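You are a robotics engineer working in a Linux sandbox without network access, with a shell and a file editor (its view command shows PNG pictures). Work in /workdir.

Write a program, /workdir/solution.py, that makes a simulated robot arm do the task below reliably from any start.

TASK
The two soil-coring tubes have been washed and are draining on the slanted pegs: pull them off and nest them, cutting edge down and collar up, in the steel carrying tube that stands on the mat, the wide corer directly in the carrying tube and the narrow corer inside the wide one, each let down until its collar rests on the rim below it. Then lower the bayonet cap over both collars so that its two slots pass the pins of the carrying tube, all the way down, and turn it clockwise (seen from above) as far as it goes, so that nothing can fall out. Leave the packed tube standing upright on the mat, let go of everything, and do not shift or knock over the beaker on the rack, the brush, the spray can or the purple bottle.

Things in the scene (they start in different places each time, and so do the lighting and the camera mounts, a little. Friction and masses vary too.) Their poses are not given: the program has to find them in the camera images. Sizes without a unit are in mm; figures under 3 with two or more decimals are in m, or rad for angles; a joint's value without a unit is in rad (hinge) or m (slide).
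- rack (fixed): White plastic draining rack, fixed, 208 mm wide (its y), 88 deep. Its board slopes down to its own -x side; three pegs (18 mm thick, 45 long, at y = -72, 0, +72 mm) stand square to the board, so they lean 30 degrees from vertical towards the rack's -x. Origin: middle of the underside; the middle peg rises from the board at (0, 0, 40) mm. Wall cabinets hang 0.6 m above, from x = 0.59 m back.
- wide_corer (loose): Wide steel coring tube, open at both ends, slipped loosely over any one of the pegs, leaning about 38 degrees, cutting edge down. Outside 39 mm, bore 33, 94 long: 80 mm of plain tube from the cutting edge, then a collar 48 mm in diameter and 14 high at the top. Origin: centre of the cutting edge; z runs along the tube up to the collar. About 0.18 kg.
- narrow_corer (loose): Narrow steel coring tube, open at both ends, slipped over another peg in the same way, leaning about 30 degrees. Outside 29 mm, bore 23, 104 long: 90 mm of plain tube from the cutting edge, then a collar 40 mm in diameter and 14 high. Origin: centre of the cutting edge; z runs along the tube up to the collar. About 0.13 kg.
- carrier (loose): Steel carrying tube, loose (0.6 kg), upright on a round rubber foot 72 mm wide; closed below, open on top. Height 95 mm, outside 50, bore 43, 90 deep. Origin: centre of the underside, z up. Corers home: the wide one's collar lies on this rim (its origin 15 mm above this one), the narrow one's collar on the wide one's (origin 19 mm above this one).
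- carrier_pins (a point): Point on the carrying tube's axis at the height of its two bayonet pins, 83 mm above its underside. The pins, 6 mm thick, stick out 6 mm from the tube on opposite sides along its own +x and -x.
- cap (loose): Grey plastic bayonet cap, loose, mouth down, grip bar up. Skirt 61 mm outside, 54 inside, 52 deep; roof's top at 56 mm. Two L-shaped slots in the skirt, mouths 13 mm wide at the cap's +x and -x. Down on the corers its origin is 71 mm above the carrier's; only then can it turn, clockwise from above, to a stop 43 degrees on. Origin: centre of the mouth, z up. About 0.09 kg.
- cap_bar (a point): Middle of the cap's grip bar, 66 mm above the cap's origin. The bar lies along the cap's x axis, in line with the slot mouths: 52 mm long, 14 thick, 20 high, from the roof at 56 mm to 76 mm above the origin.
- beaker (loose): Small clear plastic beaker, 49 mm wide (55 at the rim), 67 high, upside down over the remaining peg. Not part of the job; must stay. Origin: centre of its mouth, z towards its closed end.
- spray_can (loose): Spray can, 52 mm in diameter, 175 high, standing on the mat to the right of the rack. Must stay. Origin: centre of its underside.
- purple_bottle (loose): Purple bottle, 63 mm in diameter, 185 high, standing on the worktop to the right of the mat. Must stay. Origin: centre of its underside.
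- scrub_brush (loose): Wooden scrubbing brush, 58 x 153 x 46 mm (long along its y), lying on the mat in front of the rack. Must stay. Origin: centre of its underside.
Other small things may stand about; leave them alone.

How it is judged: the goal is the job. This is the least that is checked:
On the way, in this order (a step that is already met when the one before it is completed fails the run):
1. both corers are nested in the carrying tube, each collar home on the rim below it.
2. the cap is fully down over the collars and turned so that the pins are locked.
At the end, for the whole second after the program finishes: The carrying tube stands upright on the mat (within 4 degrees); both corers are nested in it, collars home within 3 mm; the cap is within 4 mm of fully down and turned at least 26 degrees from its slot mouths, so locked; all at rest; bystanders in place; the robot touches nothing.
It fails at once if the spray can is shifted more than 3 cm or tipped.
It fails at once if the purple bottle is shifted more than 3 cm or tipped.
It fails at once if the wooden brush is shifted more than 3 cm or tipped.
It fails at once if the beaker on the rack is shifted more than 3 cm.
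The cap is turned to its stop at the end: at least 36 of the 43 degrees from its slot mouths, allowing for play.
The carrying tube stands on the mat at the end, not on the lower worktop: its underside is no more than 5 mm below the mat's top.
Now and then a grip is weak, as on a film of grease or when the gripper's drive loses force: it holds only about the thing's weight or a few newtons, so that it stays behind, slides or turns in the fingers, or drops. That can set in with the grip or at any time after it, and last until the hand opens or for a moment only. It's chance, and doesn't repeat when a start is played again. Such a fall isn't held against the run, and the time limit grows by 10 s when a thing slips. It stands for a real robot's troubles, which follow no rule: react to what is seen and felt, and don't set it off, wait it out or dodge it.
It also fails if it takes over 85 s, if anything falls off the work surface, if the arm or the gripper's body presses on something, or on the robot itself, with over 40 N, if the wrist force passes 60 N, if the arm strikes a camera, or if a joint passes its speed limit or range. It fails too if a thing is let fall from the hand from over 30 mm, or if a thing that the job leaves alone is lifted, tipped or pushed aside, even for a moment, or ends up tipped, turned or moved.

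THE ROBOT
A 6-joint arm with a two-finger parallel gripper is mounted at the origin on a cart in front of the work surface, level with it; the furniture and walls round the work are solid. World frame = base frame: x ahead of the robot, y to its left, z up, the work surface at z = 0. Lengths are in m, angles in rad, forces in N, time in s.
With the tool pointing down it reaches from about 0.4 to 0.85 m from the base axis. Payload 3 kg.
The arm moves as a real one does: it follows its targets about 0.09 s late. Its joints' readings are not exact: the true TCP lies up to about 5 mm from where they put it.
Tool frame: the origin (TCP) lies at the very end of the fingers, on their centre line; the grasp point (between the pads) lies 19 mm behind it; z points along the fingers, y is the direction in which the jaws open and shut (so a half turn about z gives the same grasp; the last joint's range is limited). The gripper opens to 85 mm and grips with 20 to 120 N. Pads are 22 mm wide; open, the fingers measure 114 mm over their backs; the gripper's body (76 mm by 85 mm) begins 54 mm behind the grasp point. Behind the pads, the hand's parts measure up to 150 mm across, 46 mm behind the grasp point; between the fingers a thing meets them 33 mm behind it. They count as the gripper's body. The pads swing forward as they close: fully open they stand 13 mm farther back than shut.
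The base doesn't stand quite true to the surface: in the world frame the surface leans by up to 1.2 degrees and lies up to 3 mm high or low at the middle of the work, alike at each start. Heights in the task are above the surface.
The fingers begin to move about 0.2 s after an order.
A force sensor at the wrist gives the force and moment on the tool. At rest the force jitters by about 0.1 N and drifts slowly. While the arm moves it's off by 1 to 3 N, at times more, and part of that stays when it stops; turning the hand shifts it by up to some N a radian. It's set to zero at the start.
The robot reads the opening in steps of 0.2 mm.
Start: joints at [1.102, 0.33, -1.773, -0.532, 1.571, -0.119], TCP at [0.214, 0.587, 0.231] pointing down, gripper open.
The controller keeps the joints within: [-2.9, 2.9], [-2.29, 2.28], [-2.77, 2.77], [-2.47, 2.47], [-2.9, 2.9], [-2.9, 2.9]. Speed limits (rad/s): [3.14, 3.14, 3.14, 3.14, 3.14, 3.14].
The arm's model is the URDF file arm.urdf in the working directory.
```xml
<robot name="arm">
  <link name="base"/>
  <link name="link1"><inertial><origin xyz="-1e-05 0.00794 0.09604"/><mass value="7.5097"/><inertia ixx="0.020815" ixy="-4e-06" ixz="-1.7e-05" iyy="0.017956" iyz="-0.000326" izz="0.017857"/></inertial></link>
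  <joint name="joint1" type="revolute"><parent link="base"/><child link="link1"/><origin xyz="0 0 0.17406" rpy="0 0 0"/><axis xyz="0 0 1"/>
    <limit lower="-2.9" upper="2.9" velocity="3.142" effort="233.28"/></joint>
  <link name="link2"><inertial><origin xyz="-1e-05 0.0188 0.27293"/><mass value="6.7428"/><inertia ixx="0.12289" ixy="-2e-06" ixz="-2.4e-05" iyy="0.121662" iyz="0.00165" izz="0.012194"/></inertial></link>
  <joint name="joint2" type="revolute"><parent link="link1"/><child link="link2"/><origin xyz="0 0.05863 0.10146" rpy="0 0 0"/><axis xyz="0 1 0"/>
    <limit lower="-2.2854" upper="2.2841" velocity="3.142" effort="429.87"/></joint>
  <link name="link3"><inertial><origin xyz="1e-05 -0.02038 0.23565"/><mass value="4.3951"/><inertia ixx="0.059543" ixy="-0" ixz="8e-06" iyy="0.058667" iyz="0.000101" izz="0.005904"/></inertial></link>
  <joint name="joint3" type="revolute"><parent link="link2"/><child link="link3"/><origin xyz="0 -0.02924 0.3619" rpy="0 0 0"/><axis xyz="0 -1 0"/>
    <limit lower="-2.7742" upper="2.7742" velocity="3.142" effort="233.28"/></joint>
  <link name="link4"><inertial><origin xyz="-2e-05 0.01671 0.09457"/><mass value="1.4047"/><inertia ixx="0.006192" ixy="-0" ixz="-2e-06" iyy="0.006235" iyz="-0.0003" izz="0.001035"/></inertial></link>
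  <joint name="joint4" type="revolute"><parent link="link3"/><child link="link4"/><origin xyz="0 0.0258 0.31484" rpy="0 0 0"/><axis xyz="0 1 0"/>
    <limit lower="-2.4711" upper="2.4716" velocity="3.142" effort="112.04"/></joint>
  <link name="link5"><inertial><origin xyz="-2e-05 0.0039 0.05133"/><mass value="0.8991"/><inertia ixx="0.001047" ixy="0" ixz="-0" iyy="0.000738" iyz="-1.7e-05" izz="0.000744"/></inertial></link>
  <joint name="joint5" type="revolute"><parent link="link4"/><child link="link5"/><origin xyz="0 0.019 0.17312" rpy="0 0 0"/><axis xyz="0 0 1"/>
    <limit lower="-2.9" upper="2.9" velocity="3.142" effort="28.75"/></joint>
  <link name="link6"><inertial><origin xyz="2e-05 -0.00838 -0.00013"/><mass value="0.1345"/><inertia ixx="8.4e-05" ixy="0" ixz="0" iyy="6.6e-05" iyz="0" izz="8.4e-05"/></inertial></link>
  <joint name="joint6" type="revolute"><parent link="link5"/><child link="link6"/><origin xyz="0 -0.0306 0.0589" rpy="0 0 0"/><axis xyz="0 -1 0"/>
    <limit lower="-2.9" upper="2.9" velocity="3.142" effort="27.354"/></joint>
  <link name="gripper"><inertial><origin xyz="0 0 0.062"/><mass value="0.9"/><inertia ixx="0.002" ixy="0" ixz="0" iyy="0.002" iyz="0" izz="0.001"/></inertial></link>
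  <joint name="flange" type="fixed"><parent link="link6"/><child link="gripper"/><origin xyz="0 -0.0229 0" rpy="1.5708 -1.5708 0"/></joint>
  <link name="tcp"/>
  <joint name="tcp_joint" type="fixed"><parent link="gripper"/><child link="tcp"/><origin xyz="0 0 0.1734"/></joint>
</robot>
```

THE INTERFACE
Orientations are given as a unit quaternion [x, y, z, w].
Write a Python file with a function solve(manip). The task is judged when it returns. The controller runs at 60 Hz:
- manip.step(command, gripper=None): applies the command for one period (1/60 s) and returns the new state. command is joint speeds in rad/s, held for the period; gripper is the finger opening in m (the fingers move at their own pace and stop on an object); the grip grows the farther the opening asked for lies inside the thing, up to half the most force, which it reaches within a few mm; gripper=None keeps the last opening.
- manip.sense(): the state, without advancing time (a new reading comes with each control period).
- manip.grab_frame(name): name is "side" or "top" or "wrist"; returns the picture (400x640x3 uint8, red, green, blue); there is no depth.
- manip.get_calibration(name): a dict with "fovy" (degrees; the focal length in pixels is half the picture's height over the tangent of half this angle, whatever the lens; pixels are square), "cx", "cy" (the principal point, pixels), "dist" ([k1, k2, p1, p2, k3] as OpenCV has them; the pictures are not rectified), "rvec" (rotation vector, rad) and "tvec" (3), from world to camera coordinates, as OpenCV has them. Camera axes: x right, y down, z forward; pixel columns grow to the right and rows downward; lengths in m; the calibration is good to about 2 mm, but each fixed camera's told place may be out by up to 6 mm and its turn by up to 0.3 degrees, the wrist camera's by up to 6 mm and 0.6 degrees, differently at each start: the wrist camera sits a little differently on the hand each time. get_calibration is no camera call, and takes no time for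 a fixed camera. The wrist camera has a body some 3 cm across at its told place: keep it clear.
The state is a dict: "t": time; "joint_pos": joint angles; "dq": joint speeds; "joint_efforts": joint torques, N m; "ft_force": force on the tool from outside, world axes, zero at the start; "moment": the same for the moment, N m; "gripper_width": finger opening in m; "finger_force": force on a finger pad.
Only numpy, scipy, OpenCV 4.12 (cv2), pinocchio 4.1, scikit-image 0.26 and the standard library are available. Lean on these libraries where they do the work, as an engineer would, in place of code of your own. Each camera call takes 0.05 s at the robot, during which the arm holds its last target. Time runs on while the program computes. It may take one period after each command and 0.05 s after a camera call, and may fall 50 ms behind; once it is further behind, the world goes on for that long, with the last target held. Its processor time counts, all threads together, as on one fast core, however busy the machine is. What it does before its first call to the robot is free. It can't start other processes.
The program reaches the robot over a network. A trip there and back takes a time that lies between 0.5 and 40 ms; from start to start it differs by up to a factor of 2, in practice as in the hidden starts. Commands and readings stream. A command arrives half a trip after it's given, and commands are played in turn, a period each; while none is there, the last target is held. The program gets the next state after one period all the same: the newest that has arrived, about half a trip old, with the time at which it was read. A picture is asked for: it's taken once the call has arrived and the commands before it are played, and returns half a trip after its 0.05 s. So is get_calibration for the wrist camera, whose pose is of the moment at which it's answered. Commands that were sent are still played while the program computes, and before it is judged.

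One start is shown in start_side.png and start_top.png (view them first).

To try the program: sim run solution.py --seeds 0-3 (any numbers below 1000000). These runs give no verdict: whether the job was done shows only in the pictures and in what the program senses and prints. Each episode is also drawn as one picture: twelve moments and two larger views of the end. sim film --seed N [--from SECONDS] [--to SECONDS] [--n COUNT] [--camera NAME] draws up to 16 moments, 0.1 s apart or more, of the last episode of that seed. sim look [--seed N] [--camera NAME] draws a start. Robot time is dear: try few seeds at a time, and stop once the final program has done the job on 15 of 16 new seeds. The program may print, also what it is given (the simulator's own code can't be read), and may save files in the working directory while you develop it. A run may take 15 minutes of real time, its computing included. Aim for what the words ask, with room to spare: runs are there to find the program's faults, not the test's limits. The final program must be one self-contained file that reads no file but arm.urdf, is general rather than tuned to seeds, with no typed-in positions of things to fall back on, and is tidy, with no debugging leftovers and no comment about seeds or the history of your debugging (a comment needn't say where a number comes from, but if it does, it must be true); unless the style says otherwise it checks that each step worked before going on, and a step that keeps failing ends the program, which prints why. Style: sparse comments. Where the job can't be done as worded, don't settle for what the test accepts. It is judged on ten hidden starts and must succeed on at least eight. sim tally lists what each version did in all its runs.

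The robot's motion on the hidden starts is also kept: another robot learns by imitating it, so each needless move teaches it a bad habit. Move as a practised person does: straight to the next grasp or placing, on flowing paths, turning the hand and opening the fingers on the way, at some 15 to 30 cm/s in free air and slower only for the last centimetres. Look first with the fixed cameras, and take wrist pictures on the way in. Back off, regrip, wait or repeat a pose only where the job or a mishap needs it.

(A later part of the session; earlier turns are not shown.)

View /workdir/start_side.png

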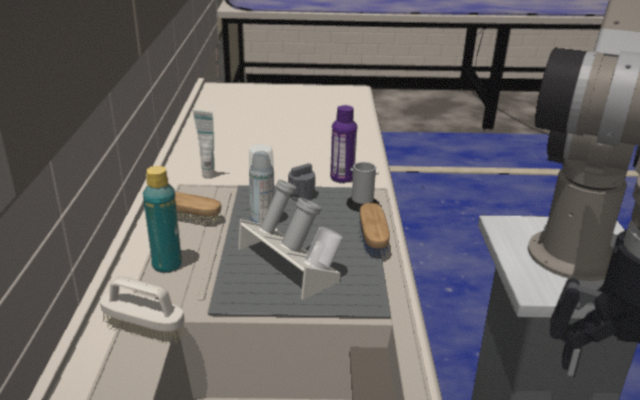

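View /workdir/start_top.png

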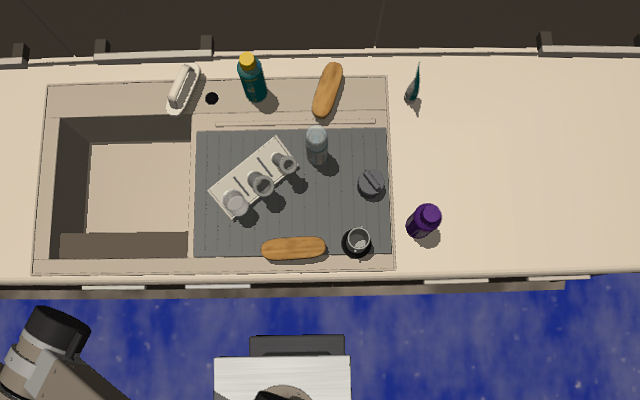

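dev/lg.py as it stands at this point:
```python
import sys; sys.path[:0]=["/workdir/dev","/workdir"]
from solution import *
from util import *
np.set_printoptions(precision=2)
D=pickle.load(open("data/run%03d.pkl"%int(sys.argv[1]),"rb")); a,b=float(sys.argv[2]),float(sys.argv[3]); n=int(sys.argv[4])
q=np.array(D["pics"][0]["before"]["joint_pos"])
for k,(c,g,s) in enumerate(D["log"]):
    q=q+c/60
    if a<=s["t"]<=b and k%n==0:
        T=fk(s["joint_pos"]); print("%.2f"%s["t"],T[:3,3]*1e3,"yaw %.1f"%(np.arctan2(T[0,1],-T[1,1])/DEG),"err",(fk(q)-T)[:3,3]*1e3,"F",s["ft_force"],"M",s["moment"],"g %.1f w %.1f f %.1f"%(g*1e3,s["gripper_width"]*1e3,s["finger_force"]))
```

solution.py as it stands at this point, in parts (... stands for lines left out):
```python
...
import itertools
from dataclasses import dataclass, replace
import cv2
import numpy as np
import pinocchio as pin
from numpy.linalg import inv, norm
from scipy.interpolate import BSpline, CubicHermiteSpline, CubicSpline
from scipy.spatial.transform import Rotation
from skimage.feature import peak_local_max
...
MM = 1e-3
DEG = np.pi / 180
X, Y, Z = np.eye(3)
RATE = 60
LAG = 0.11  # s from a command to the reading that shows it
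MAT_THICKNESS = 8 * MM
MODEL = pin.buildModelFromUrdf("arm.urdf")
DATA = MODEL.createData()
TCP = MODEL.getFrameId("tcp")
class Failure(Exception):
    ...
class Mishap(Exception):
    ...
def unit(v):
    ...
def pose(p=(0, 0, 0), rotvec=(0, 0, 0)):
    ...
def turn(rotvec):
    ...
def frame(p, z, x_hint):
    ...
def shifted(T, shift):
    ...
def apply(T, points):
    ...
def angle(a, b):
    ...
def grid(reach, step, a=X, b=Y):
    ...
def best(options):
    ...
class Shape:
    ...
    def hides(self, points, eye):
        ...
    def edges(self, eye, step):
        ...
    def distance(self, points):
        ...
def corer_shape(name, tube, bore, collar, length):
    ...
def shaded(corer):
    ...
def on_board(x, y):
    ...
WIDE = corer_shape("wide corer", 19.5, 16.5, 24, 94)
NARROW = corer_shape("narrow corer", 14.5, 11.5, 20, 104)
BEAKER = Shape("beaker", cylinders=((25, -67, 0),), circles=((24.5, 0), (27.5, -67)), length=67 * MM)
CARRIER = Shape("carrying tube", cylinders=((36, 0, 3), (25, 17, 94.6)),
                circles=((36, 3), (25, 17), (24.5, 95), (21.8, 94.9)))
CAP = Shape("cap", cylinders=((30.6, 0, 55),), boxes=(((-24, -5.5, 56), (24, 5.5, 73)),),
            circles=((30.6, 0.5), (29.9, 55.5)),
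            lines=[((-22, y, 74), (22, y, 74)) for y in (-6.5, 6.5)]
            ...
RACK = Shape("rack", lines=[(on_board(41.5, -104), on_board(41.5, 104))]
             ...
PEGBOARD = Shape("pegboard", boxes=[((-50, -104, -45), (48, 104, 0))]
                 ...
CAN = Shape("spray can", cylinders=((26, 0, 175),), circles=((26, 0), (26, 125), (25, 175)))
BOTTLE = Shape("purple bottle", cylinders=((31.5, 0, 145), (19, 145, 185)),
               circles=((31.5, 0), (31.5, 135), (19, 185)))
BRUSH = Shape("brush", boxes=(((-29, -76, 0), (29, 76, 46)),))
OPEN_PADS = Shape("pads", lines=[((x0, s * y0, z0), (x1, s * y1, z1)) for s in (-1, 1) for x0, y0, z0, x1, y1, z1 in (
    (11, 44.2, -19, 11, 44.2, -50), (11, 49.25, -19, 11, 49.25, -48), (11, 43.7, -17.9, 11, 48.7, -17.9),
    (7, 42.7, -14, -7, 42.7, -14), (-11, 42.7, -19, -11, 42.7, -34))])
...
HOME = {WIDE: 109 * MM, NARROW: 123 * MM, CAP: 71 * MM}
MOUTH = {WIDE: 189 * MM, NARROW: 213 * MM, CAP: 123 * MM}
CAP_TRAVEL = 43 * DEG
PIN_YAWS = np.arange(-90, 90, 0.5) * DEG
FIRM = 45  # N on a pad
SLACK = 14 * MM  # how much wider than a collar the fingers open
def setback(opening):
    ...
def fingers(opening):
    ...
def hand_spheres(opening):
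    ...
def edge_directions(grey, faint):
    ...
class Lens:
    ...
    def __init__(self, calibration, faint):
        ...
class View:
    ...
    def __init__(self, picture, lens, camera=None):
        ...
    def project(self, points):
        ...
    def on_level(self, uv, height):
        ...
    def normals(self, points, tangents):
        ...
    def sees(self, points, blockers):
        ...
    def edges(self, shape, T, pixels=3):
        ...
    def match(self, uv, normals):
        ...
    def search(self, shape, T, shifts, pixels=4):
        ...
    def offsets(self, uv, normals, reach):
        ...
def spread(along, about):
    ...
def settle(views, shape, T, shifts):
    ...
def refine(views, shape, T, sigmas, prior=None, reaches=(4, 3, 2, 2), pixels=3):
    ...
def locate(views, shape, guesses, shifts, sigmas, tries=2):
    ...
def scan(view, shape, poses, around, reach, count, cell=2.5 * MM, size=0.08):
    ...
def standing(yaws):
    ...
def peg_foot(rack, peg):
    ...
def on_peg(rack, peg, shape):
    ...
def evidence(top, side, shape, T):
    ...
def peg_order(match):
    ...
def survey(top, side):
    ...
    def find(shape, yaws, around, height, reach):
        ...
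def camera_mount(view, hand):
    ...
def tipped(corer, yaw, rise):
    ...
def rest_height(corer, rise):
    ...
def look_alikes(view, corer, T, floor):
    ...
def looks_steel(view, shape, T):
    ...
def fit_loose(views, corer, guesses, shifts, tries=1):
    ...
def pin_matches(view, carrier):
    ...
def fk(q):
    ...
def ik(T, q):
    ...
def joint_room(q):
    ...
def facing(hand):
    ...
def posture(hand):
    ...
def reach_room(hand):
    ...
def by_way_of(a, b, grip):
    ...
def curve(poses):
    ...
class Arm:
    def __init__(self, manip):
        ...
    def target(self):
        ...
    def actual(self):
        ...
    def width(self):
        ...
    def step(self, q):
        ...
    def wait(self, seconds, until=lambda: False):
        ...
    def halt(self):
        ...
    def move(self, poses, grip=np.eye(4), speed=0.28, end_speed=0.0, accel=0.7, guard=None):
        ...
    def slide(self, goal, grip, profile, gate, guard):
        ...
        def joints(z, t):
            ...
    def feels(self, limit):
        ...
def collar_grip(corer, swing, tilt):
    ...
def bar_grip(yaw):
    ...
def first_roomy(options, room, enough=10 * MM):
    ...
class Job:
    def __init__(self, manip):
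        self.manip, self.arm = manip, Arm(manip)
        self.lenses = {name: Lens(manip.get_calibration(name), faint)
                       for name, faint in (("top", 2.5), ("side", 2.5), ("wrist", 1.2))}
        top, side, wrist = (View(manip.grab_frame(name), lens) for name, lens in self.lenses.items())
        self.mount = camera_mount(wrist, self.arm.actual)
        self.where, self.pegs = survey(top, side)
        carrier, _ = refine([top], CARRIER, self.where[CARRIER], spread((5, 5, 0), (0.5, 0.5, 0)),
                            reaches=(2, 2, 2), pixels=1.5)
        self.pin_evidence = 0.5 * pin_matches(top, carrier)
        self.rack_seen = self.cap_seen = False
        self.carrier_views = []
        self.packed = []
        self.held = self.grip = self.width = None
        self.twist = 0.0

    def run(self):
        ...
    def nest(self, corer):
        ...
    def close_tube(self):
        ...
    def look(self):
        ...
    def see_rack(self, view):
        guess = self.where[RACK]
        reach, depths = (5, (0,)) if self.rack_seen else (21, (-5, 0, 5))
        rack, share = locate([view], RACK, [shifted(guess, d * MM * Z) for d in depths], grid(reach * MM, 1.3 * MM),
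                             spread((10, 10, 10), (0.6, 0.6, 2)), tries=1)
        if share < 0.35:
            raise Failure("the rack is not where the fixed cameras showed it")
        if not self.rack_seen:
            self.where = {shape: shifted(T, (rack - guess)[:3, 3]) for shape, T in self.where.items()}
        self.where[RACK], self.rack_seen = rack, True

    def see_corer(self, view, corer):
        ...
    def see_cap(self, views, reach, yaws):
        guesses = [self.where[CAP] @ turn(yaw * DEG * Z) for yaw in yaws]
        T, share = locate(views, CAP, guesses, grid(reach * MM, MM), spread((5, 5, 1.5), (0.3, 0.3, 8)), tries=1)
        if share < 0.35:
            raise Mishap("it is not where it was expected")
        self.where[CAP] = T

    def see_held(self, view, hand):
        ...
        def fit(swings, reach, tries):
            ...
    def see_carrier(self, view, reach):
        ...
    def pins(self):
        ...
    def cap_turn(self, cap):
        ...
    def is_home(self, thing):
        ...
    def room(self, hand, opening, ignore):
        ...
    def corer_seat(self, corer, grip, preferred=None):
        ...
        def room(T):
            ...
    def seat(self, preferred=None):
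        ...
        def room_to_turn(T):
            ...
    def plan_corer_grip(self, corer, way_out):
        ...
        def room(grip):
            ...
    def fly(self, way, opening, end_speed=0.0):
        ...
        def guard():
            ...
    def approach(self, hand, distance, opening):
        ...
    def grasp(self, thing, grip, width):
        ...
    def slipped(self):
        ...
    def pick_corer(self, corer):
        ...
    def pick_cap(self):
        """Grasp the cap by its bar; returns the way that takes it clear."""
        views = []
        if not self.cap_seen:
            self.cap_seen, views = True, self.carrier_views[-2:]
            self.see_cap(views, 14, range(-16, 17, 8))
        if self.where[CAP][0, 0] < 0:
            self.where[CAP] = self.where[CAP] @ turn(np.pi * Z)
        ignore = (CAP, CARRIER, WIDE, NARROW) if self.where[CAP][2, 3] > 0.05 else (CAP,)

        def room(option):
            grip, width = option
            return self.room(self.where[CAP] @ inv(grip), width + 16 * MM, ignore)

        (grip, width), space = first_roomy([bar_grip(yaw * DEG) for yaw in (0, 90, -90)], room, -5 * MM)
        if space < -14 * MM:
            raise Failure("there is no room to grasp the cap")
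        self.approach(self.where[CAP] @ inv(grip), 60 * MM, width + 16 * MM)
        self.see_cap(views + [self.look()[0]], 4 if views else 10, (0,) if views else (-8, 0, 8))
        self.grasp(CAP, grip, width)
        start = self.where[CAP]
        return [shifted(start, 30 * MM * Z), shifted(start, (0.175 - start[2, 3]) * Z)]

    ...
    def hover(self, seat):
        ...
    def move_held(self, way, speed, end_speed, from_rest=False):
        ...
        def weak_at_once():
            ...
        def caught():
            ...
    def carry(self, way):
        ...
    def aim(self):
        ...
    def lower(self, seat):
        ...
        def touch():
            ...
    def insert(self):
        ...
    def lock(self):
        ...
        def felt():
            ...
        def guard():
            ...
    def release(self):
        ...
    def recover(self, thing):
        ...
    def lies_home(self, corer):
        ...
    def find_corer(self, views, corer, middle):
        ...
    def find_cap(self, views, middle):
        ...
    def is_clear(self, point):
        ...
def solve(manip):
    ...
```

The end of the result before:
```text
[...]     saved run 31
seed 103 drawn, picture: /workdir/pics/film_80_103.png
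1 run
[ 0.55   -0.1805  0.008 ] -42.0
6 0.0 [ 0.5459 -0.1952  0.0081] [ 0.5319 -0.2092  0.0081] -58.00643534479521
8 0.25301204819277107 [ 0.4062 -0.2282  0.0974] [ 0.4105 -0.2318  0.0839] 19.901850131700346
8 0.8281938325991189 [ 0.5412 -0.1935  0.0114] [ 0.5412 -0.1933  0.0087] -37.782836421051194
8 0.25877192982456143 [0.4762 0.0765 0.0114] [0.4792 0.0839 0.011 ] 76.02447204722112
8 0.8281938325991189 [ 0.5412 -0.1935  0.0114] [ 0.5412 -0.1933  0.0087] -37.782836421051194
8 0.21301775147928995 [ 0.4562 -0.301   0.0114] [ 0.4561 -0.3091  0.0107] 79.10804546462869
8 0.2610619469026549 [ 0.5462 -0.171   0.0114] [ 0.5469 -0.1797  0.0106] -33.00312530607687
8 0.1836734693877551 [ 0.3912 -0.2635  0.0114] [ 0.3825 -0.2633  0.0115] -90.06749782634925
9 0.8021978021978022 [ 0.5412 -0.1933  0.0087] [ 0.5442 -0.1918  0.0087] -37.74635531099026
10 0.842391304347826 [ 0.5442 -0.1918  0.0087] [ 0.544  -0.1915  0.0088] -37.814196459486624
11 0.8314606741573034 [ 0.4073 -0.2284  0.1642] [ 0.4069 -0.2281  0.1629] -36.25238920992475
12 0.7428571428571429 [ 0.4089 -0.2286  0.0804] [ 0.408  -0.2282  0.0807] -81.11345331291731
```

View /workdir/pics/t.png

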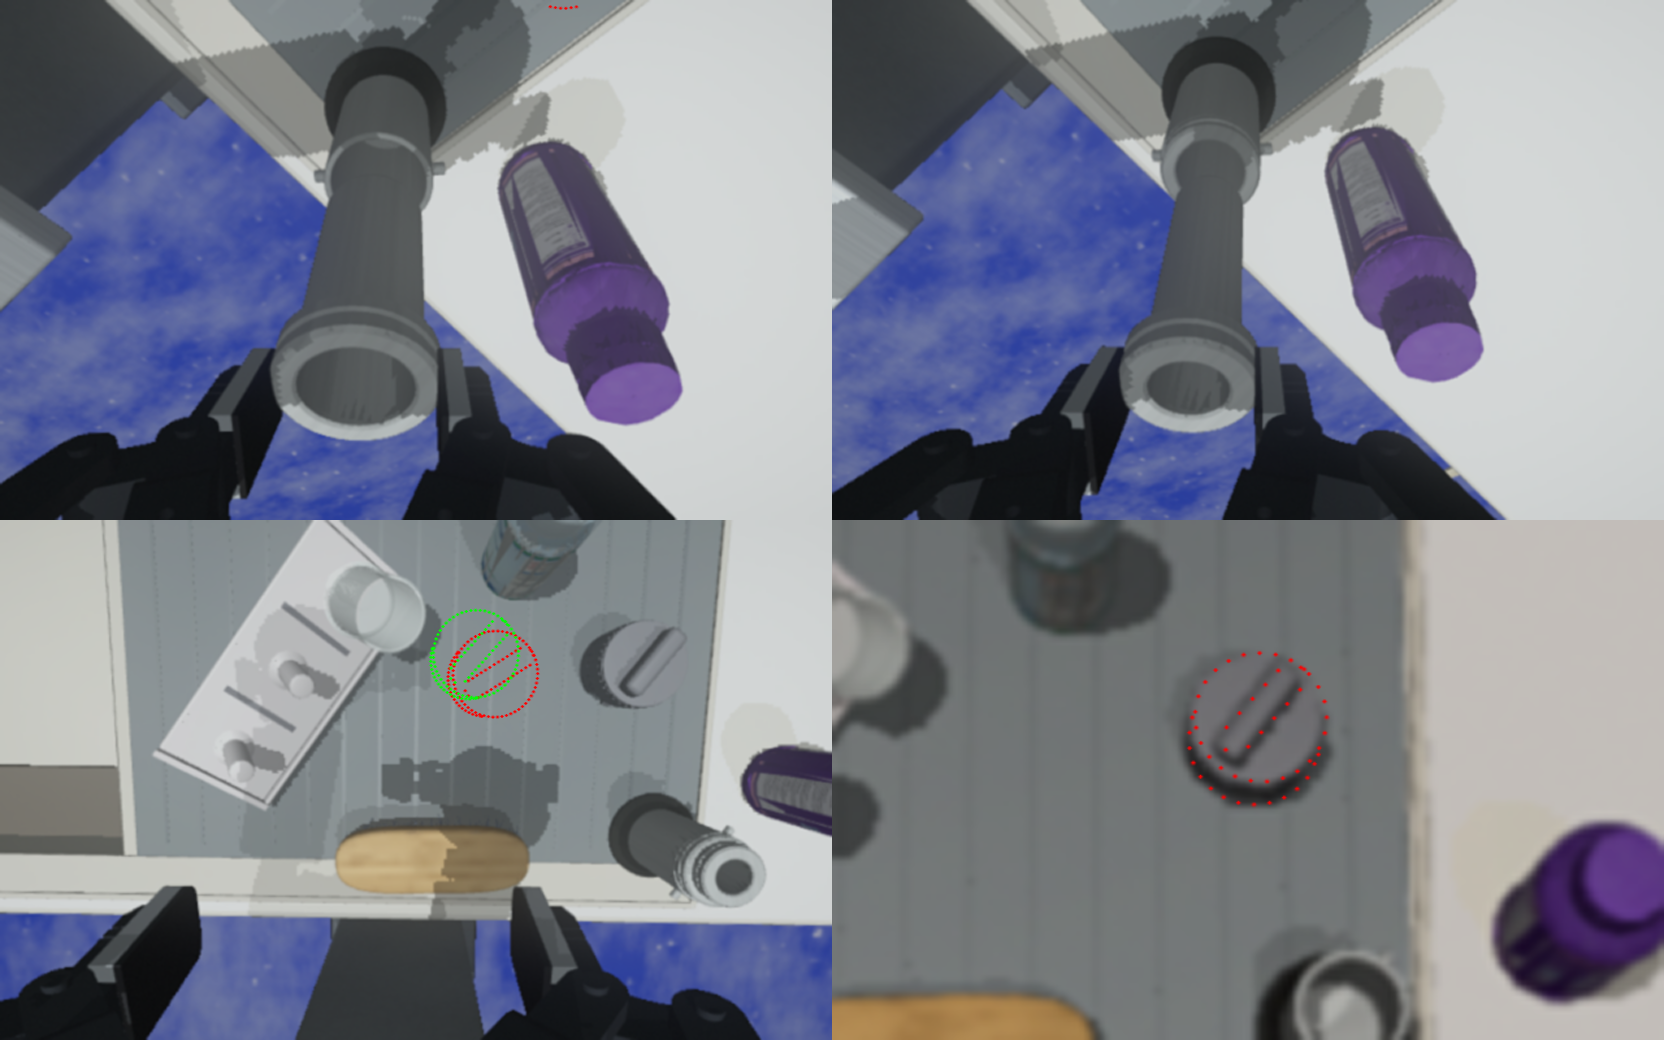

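```bash
cd /workdir && python - <<'E'
s=open("solution.py").read()
def rep(a,b):
    global s
    assert s.count(a)==1,(s.count(a),a)
    s=s.replace(a,b)
rep('''        if share < 0.35:
            raise Mishap("it is not where it was expected")
        self.where[CAP] = T
''','''        if share > 0.35:
            self.where[CAP] = T
        return share > 0.35
''')
rep('''        views = []
        if not self.cap_seen:
            self.cap_seen, views = True, self.carrier_views[-2:]
            self.see_cap(views, 14, range(-16, 17, 8))
''','''        axis = apply(self.where[CAP], np.outer([30, 70], MM * Z))
        views = [view for view in self.carrier_views[-2:] if view.sees(axis, view.blockers).all()]
        if self.cap_tried or not views or not self.see_cap(views, 14, range(-16, 17, 8)):
            views = []
        self.cap_tried = True
''')
rep('''        self.see_cap(views + [self.look()[0]], 4 if views else 10, (0,) if views else (-8, 0, 8))
''','''        if not self.see_cap(views + [self.look()[0]], 4 if views else 12, (0,) if views else (-10, 0, 10)):
            raise Mishap("it is not where it was expected")
''')
rep("self.rack_seen = self.cap_seen = False","self.rack_seen = self.cap_tried = False")
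open("solution.py","w").write(s)
E
grep -n cap_seen solution.py; md5sum solution.py; sim run solution.py --seeds 200-203
```

```text
054acebb36afda7fe71f639cd51317b5  solution.py
seed 200: ran (31.04 s, 0.4 s of it while the program computed)
  peaks (forces smoothed over 0.04 s; joint_speed as a share of its limit): {'wrist_N': 16.99, 'joint_speed': 0.59}
  printed:
    narrow corer: it caught 5 mm short of home
    done: the corers are nested and the cap is locked
seed 201: ran (27.72 s, 0.42 s of it while the program computed)
  peaks (forces smoothed over 0.04 s; joint_speed as a share of its limit): {'wrist_N': 15.5, 'joint_speed': 0.59}
  printed:
    done: the corers are nested and the cap is locked
seed 202: stopped at 12.37 s: the force at the wrist passed 60 N (12.37 s, 0.41 s of it while the program computed)
  peaks (forces smoothed over 0.04 s; joint_speed as a share of its limit): {'wrist_N': 62.51, 'joint_speed': 0.59}
  printed:
    narrow corer: the grip went weak as it was lifted
seed 203: ran (30.65 s, 0.43 s of it while the program computed)
  peaks (forces smoothed over 0.04 s; joint_speed as a share of its limit): {'wrist_N': 17.09, 'joint_speed': 0.59}
  printed:
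    cap: the grip went weak as it was lifted
    done: the corers are nested and the cap is locked
seed 200 drawn, picture: /workdir/pics/film_84_200.png
seed 201 drawn, picture: /workdir/pics/film_84_201.png
seed 202 drawn, picture: /workdir/pics/film_84_202.png
seed 203 drawn, picture: /workdir/pics/film_84_203.png
4 run
```

```bash
cd /workdir && sim film --seed 202 --from 11.2 --to 12.37 --n 12 --camera wrist; sim film --seed 200 --from 14.5 --to 19.5 --n 16 --camera wrist; python dev/lg.py 9 4.9 6.3 2 | cut -c1-150; python dev/lg.py 23 5.3 6.0 1 | cut -c1-150
```

```text
picture: /workdir/pics/part_1_202.png
picture: /workdir/pics/part_2_200.png
4.90 [494.43  26.68 114.2 ] yaw 47.3 err [-1.2  -0.17 -0.06] F [-7.94 -2.54 15.37] M [0.02 1.36 0.28] g 36.0 w 44.9 f 58.9
4.93 [494.43  26.69 114.2 ] yaw 47.3 err [-1.64 -0.66  1.16] F [-7.68 -2.5  15.3 ] M [0.04 1.36 0.29] g 36.0 w 44.9 f 58.9
4.97 [494.43  26.69 114.2 ] yaw 47.3 err [-2.26 -1.33  2.87] F [-7.73 -2.48 15.41] M [0.04 1.36 0.29] g 36.0 w 44.9 f 58.9
5.00 [494.43  26.69 114.27] yaw 47.3 err [-3.04 -2.2   4.99] F [-5.97 -1.45  8.88] M [0.1  1.15 0.25] g 36.0 w 44.9 f 59.4
5.03 [494.1   26.75 114.76] yaw 47.3 err [-3.68 -3.32  7.18] F [ 0.93  0.06 -2.6 ] M [-0.1   0.02 -0.  ] g 36.0 w 44.7 f 61.6
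5.07 [493.26  26.89 115.58] yaw 47.3 err [-3.98 -4.71  9.54] F [ 1.68 -0.26 -2.41] M [-0.08 -0.03 -0.02] g 36.0 w 44.7 f 61.6
5.10 [492.13  27.06 116.98] yaw 47.3 err [-4.17 -6.33 11.78] F [ 0.41  0.25 -2.56] M [-0.02  0.05  0.  ] g 36.0 w 46.6 f 18.8
5.13 [491.06  26.83 119.21] yaw 47.4 err [-4.58 -7.74 13.7 ] F [ 0.75  0.38 -1.67] M [-0.05  0.08  0.02] g 36.0 w 47.2 f 6.5
5.17 [490.09  26.01 122.19] yaw 47.5 err [-5.27 -8.75 15.35] F [ 0.53  0.02 -1.01] M [-0.06  0.07  0.  ] g 36.0 w 47.2 f 1.5
5.20 [489.03  24.8  125.72] yaw 47.5 err [-6.06 -9.56 16.94] F [ 0.66 -0.76 -0.45] M [-0.2  -0.09 -0.05] g 36.0 w 44.0 f 0.6
5.23 [487.74  23.33 129.65] yaw 47.5 err [ -6.78 -10.3   18.62] F [ 0.06 -1.23 -0.31] M [-0.08  0.06  0.01] g 36.0 w 38.8 f 0.0
5.27 [486.21  21.62 133.97] yaw 47.5 err [-5.25 -8.59 14.3 ] F [ 1.01 -0.37 -1.32] M [-0.08  0.08  0.  ] g 62.0 w 36.2 f 0.0
5.30 [484.6   19.73 138.68] yaw 47.5 err [-3.64 -6.7   9.59] F [ 0.16 -0.71  0.09] M [-0.12  0.1  -0.01] g 62.0 w 36.0 f 0.0
5.33 [483.36  18.28 142.57] yaw 47.6 err [-2.4  -5.25  5.7 ] F [-0.1  -0.48  1.24] M [-0.11  0.1  -0.  ] g 62.0 w 36.0 f 0.0
5.37 [482.66  17.36 145.05] yaw 47.5 err [-1.71 -4.33  3.22] F [ 0.34 -0.25  1.13] M [-0.09  0.09  0.01] g 62.0 w 36.0 f 0.0
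5.40 [482.23  16.68 146.42] yaw 47.5 err [-1.28 -3.66  1.85] F [-0.01 -0.11  0.69] M [-0.09  0.09 -0.01] g 62.0 w 36.0 f 0.0
5.43 [481.89  16.13 147.06] yaw 47.5 err [-0.94 -3.1   1.22] F [ 0.08 -0.12  0.34] M [-0.09  0.08  0.  ] g 62.0 w 36.0 f 0.0
5.47 [481.63  15.65 147.33] yaw 47.5 err [-0.67 -2.62  0.94] F [-0.03 -0.01 -0.25] M [-0.09  0.08  0.  ] g 62.0 w 36.0 f 0.0
5.50 [481.45  15.21 147.48] yaw 47.5 err [-0.5  -2.18  0.79] F [-0.08 -0.29 -0.35] M [-0.1   0.08 -0.  ] g 62.0 w 39.5 f 0.0
5.53 [481.35  14.79 147.61] yaw 47.5 err [-0.39 -1.76  0.67] F [ 0.14  0.03 -0.28] M [-0.09  0.08  0.  ] g 62.0 w 44.4 f 0.0
5.57 [481.29  14.4  147.73] yaw 47.4 err [-0.33 -1.38  0.55] F [ 0.28 -0.08 -0.11] M [-0.09  0.08 -0.01] g 62.0 w 49.2 f 0.0
5.60 [481.26  14.06 147.84] yaw 47.4 err [-0.3  -1.03  0.52] F [ 0.16 -0.18 -0.2 ] M [-0.09  0.09  0.  ] g 62.0 w 54.1 f 0.0
5.63 [481.24  13.75 147.96] yaw 47.4 err [-0.28 -0.74  1.18] F [ 0.21 -0.24 -0.23] M [-0.09  0.08 -0.  ] g 62.0 w 59.0 f 0.0
5.67 [481.21  13.48 148.08] yaw 47.4 err [-0.27 -0.5   2.6 ] F [ 0.09 -0.17 -0.06] M [-0.09  0.08 -0.  ] g 62.0 w 61.8 f 0.0
5.70 [481.08  13.25 148.31] yaw 47.4 err [-0.15 -0.33  4.69] F [ 0.15  0.13 -0.27] M [-0.09  0.07 -0.  ] g 62.0 w 61.9 f 0.0
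5.73 [480.73  13.14 148.75] yaw 47.3 err [ 0.18 -0.27  7.33] F [ 0.18 -0.36 -0.01] M [-0.1   0.06 -0.01] g 62.0 w 61.9 f 0.0
5.77 [480.09  13.29 149.51] yaw 47.3 err [ 0.82 -0.5  10.42] F [ 0.27 -0.13 -0.25] M [-0.1   0.07  0.  ] g 62.0 w 61.9 f 0.0
5.80 [479.05  13.42 150.6 ] yaw 47.3 err [ 1.86 -0.69 13.96] F [ 0.29 -0.27 -0.85] M [-0.1   0.06 -0.01] g 62.0 w 61.9 f 0.0
5.83 [477.8   13.53 152.17] yaw 47.3 err [ 3.14 -0.85 17.75] F [-0.32 -0.16 -1.66] M [-0.1   0.12  0.01] g 62.0 w 61.9 f 0.0
5.87 [477.21  13.53 154.97] yaw 47.3 err [ 3.8  -0.88 20.72] F [-0.3   0.55 -1.33] M [-0.09  0.1   0.  ] g 62.0 w 61.9 f 0.0
5.90 [477.09  13.45 158.92] yaw 47.3 err [ 4.03 -0.77 22.34] F [-1.14  0.27 -1.05] M [-0.09  0.08  0.01] g 62.0 w 61.9 f 0.0
5.93 [477.17  13.37 163.66] yaw 47.3 err [ 4.11 -0.6  22.39] F [ 0.04  0.64 -0.28] M [-0.1   0.08  0.  ] g 62.0 w 61.9 f 0.0
5.97 [477.33  13.32 168.87] yaw 47.3 err [ 4.14 -0.42 21.2 ] F [ 0.02  0.48 -0.04] M [-0.09  0.08  0.  ] g 62.0 w 61.9 f 0.0
6.00 [477.53  13.28 174.11] yaw 47.3 err [ 4.21 -0.15 19.2 ] F [-1.   -0.2  -0.48] M [-0.09  0.07 -0.01] g 62.0 w 61.9 f 0.0
6.03 [477.77  13.23 179.05] yaw 47.3 err [ 4.24  0.15 16.7 ] F [-0.4  -0.43  0.4 ] M [-0.09  0.07  0.  ] g 62.0 w 61.9 f 0.0
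6.07 [478.03  13.18 183.43] yaw 47.3 err [ 4.44  0.67 13.96] F [ 0.01 -0.8   0.57] M [-0.09  0.07 -0.01] g 62.0 w 61.9 f 0.0
6.10 [478.31  13.13 187.12] yaw 47.3 err [ 4.76  1.35 10.43] F [ 0.2  -0.6   0.49] M [-0.08  0.08 -0.01] g 62.0 w 61.9 f 0.0
6.13 [478.63  13.06 190.04] yaw 47.3 err [5.06 2.1  6.04] F [ 0.06 -0.68  0.53] M [-0.08  0.08 -0.01] g 62.0 w 61.9 f 0.0
6.17 [479.11  12.97 192.07] yaw 47.3 err [5.08 2.76 1.82] F [-0.32 -0.46  0.86] M [-0.07  0.09 -0.  ] g 62.0 w 61.9 f 0.0
6.20 [479.9   12.8  193.17] yaw 47.3 err [ 4.88  3.59 -2.34] F [ 0.3  -0.52 -0.22] M [-0.07  0.05 -0.  ] g 62.0 w 61.9 f 0.0
6.23 [480.56  12.67 193.82] yaw 47.3 err [ 4.81  4.4  -6.8 ] F [-0.66 -0.6   1.61] M [-0.1   0.07 -0.  ] g 62.0 w 61.9 f 0.0
6.27 [480.84  12.96 192.81] yaw 47.3 err [  5.16   4.85 -10.37] F [-1.41  0.3  -0.59] M [-0.1   0.16  0.01] g 62.0 w 61.9 f 0.0
6.30 [482.18  13.33 191.51] yaw 47.2 err [  4.4    5.17 -13.73] F [-0.93  0.02 -0.12] M [-0.08  0.12 -0.  ] g 62.0 w 61.9 f 0.0
5.30 [537.23  26.9  113.71] yaw 51.9 err [-1.24 -0.5   0.56] F [-5.57 -1.56 13.1 ] M [0.13 0.94 0.22] g 36.0 w 44.9 f 59.3
5.32 [537.23  26.9  113.7 ] yaw 51.9 err [-1.46 -0.78  1.24] F [-5.53 -1.64 13.2 ] M [0.13 0.95 0.22] g 36.0 w 44.9 f 59.3
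5.33 [537.23  26.9  113.71] yaw 51.9 err [-1.72 -1.12  2.02] F [-5.63 -1.56 13.21] M [0.13 0.95 0.22] g 36.0 w 44.9 f 59.3
5.35 [537.23  26.9  113.71] yaw 51.9 err [-2.02 -1.5   2.93] F [-5.61 -1.54 13.13] M [0.13 0.95 0.22] g 36.0 w 44.9 f 59.3
5.37 [537.23  26.9  113.71] yaw 51.9 err [-2.36 -1.93  3.97] F [-5.49 -1.71 13.16] M [0.13 0.95 0.23] g 36.0 w 44.9 f 59.3
5.38 [537.22  26.9  113.67] yaw 51.9 err [-2.72 -2.42  5.15] F [ 0.61 -0.91  3.44] M [-0.12 -0.14 -0.05] g 36.0 w 44.9 f 61.9
5.40 [537.15  26.91 113.75] yaw 51.9 err [-3.08 -2.96  6.36] F [ 1.26  0.08 -1.83] M [-0.03 -0.04 -0.01] g 36.0 w 44.9 f 61.3
5.42 [537.01  26.93 114.02] yaw 51.9 err [-3.4  -3.58  7.48] F [ 0.8   0.35 -1.76] M [-0.05  0.03  0.  ] g 36.0 w 44.9 f 61.3
5.43 [536.73  26.97 114.38] yaw 51.9 err [-3.62 -4.25  8.64] F [ 0.64 -0.08 -2.19] M [-0.11  0.04  0.01] g 36.0 w 44.9 f 61.3
5.45 [536.31  27.04 114.84] yaw 51.9 err [-3.74 -5.01  9.82] F [ 0.79  0.33 -2.34] M [-0.11  0.03 -0.  ] g 36.0 w 45.2 f 52.1
5.47 [535.8   27.12 115.44] yaw 51.9 err [-3.82 -5.82 10.98] F [ 0.35 -0.48 -2.05] M [-0.12  0.04  0.  ] g 36.0 w 46.3 f 22.6
5.48 [535.26  27.2  116.22] yaw 51.9 err [-3.24 -5.87 10.12] F [-0.26 -0.16 -2.3 ] M [-0.1   0.06  0.  ] g 36.0 w 46.8 f 15.4
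5.50 [534.71  27.23 117.22] yaw 51.9 err [-2.6  -5.79  8.9 ] F [-0.91  0.62 -1.61] M [-0.08  0.07  0.01] g 36.0 w 47.2 f 8.1
5.52 [534.18  27.12 118.44] yaw 51.9 err [-1.93 -5.49  7.3 ] F [-0.66  1.46 -0.65] M [-0.02  0.07  0.02] g 36.0 w 47.2 f 6.0
5.53 [533.73  26.75 119.81] yaw 51.9 err [-1.28 -4.87  5.41] F [-0.6  -0.26  0.43] M [-0.09  0.09  0.02] g 36.0 w 47.2 f 3.4
5.55 [533.41  26.35 121.14] yaw 52.0 err [-0.7  -4.14  3.4 ] F [ 0.2  -0.25  0.9 ] M [-0.11  0.07  0.01] g 36.0 w 47.2 f 1.5
5.57 [533.2   25.99 122.28] yaw 52.0 err [-0.17 -3.36  1.43] F [-0.21 -0.73  1.04] M [-0.12  0.05 -0.  ] g 36.0 w 46.8 f 1.7
5.58 [533.11  25.68 123.17] yaw 52.1 err [ 0.31 -2.58 -0.44] F [-0.02 -0.64  1.08] M [-0.11  0.04 -0.01] g 36.0 w 46.5 f 1.9
5.60 [533.1   25.45 123.79] yaw 52.0 err [ 0.73 -1.82 -2.12] F [-0.01 -0.94  1.21] M [-0.15  0.01 -0.01] g 36.0 w 45.9 f 2.0
5.62 [533.13  25.31 124.11] yaw 52.0 err [ 1.11 -1.15 -3.52] F [ 0.02 -0.66  1.02] M [-0.12  0.04 -0.  ] g 36.0 w 45.2 f 3.2
5.63 [533.13  25.26 124.1 ] yaw 52.0 err [ 1.53 -0.57 -4.6 ] F [ 0.48 -0.72  0.83] M [-0.14 -0.04 -0.01] g 36.0 w 45.1 f 3.4
5.65 [533.12  25.28 124.09] yaw 52.0 err [ 1.96 -0.06 -5.66] F [-0.46 -0.36 -0.22] M [-0.12  0.05  0.01] g 36.0 w 44.9 f 4.0
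5.67 [533.13  25.27 124.09] yaw 52.0 err [ 2.32  0.43 -6.63] F [-0.35 -0.95  2.07] M [-0.16  0.04  0.  ] g 36.0 w 44.7 f 4.9
5.68 [533.04  25.29 123.67] yaw 52.0 err [ 2.73  0.81 -7.04] F [ 0.62 -1.44  4.21] M [-0.09 -0.06 -0.02] g 36.0 w 44.7 f 6.7
5.70 [532.92  25.3  122.91] yaw 52.0 err [ 3.11  1.14 -6.95] F [-1.67 -2.69  7.25] M [-0.1   0.21  0.05] g 36.0 w 44.7 f 12.7
5.72 [533.05  25.27 122.22] yaw 52.0 err [ 3.18  1.42 -6.79] F [-2.75 -3.79 15.2 ] M [0.04 0.48 0.15] g 36.0 w 44.7 f 19.6
5.73 [533.16  25.27 121.34] yaw 52.0 err [ 3.22  1.62 -6.29] F [-0.46 -1.56  1.86] M [-0.16  0.02 -0.  ] g 36.0 w 45.2 f 14.6
5.75 [533.29  25.24 120.39] yaw 52.0 err [ 3.17  1.76 -5.56] F [ 0.42 -0.95  1.22] M [-0.1   0.02 -0.01] g 36.0 w 46.8 f 3.5
5.77 [533.36  25.23 119.34] yaw 52.0 err [ 3.13  1.8  -4.59] F [-0.11 -0.09  0.21] M [-0.08  0.07  0.02] g 36.0 w 47.0 f 1.6
5.78 [533.44  25.21 118.33] yaw 52.0 err [ 3.06  1.82 -3.58] F [ 0.08 -0.89 -0.27] M [-0.11  0.05  0.01] g 62.0 w 47.0 f 1.6
5.80 [533.52  25.2  117.41] yaw 52.0 err [ 2.98  1.83 -2.66] F [ 0.06 -0.46 -0.57] M [-0.09  0.04  0.  ] g 62.0 w 47.0 f 1.8
5.82 [533.59  25.19 116.6 ] yaw 51.9 err [ 2.9   1.84 -1.85] F [ 0.22 -0.54 -0.59] M [-0.12  0.04  0.  ] g 62.0 w 47.0 f 2.1
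5.83 [533.65  25.18 115.92] yaw 51.8 err [ 2.84  1.85 -1.17] F [-0.06 -0.36 -0.59] M [-0.1   0.05  0.01] g 62.0 w 47.0 f 2.5
5.85 [533.7   25.17 115.38] yaw 51.8 err [ 2.79  1.86 -0.62] F [-0.09  0.05 -0.68] M [-0.11  0.03  0.  ] g 62.0 w 47.0 f 3.0
5.87 [533.74  25.17 114.94] yaw 51.8 err [ 2.76  1.86 -0.18] F [ 0.07 -0.17 -0.17] M [-0.11  0.04  0.  ] g 62.0 w 47.0 f 3.5
5.88 [533.76  25.16 114.59] yaw 51.8 err [2.74 1.87 0.16] F [ 0.02 -0.15 -0.14] M [-0.12  0.04  0.01] g 62.0 w 47.0 f 4.2
5.90 [533.78  25.16 114.33] yaw 51.7 err [2.72 1.87 0.42] F [-0.02 -0.22 -0.03] M [-0.1   0.03  0.01] g 62.0 w 47.0 f 4.8
5.92 [533.79  25.16 114.12] yaw 51.7 err [2.71 1.87 0.63] F [-0.24 -0.39  0.12] M [-0.12  0.03  0.  ] g 62.0 w 47.0 f 5.1
5.93 [533.8   25.16 113.96] yaw 51.7 err [2.69 1.87 0.79] F [-0.27 -0.41  0.37] M [-0.11  0.04  0.01] g 62.0 w 46.8 f 5.3
5.95 [533.86  25.15 113.86] yaw 51.7 err [2.63 1.88 0.89] F [-0.99 -0.19 -0.45] M [-0.11  0.12  0.01] g 62.0 w 46.8 f 5.4
5.97 [534.07  25.12 113.89] yaw 51.7 err [2.43 1.92 0.86] F [-0.56  0.02 -0.44] M [-0.1   0.11  0.01] g 62.0 w 46.8 f 5.6
5.98 [534.29  25.08 113.97] yaw 51.7 err [2.2  1.95 0.78] F [-0.22 -0.12 -0.3 ] M [-0.09  0.11  0.01] g 62.0 w 46.8 f 5.6
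6.00 [534.51  25.13 114.06] yaw 51.7 err [1.98 1.9  0.69] F [-0.6  -0.81 -0.16] M [-0.16  0.16  0.01] g 62.0 w 46.8 f 5.6
```

View /workdir/pics/part_1_202.png

View /workdir/pics/part_2_200.png

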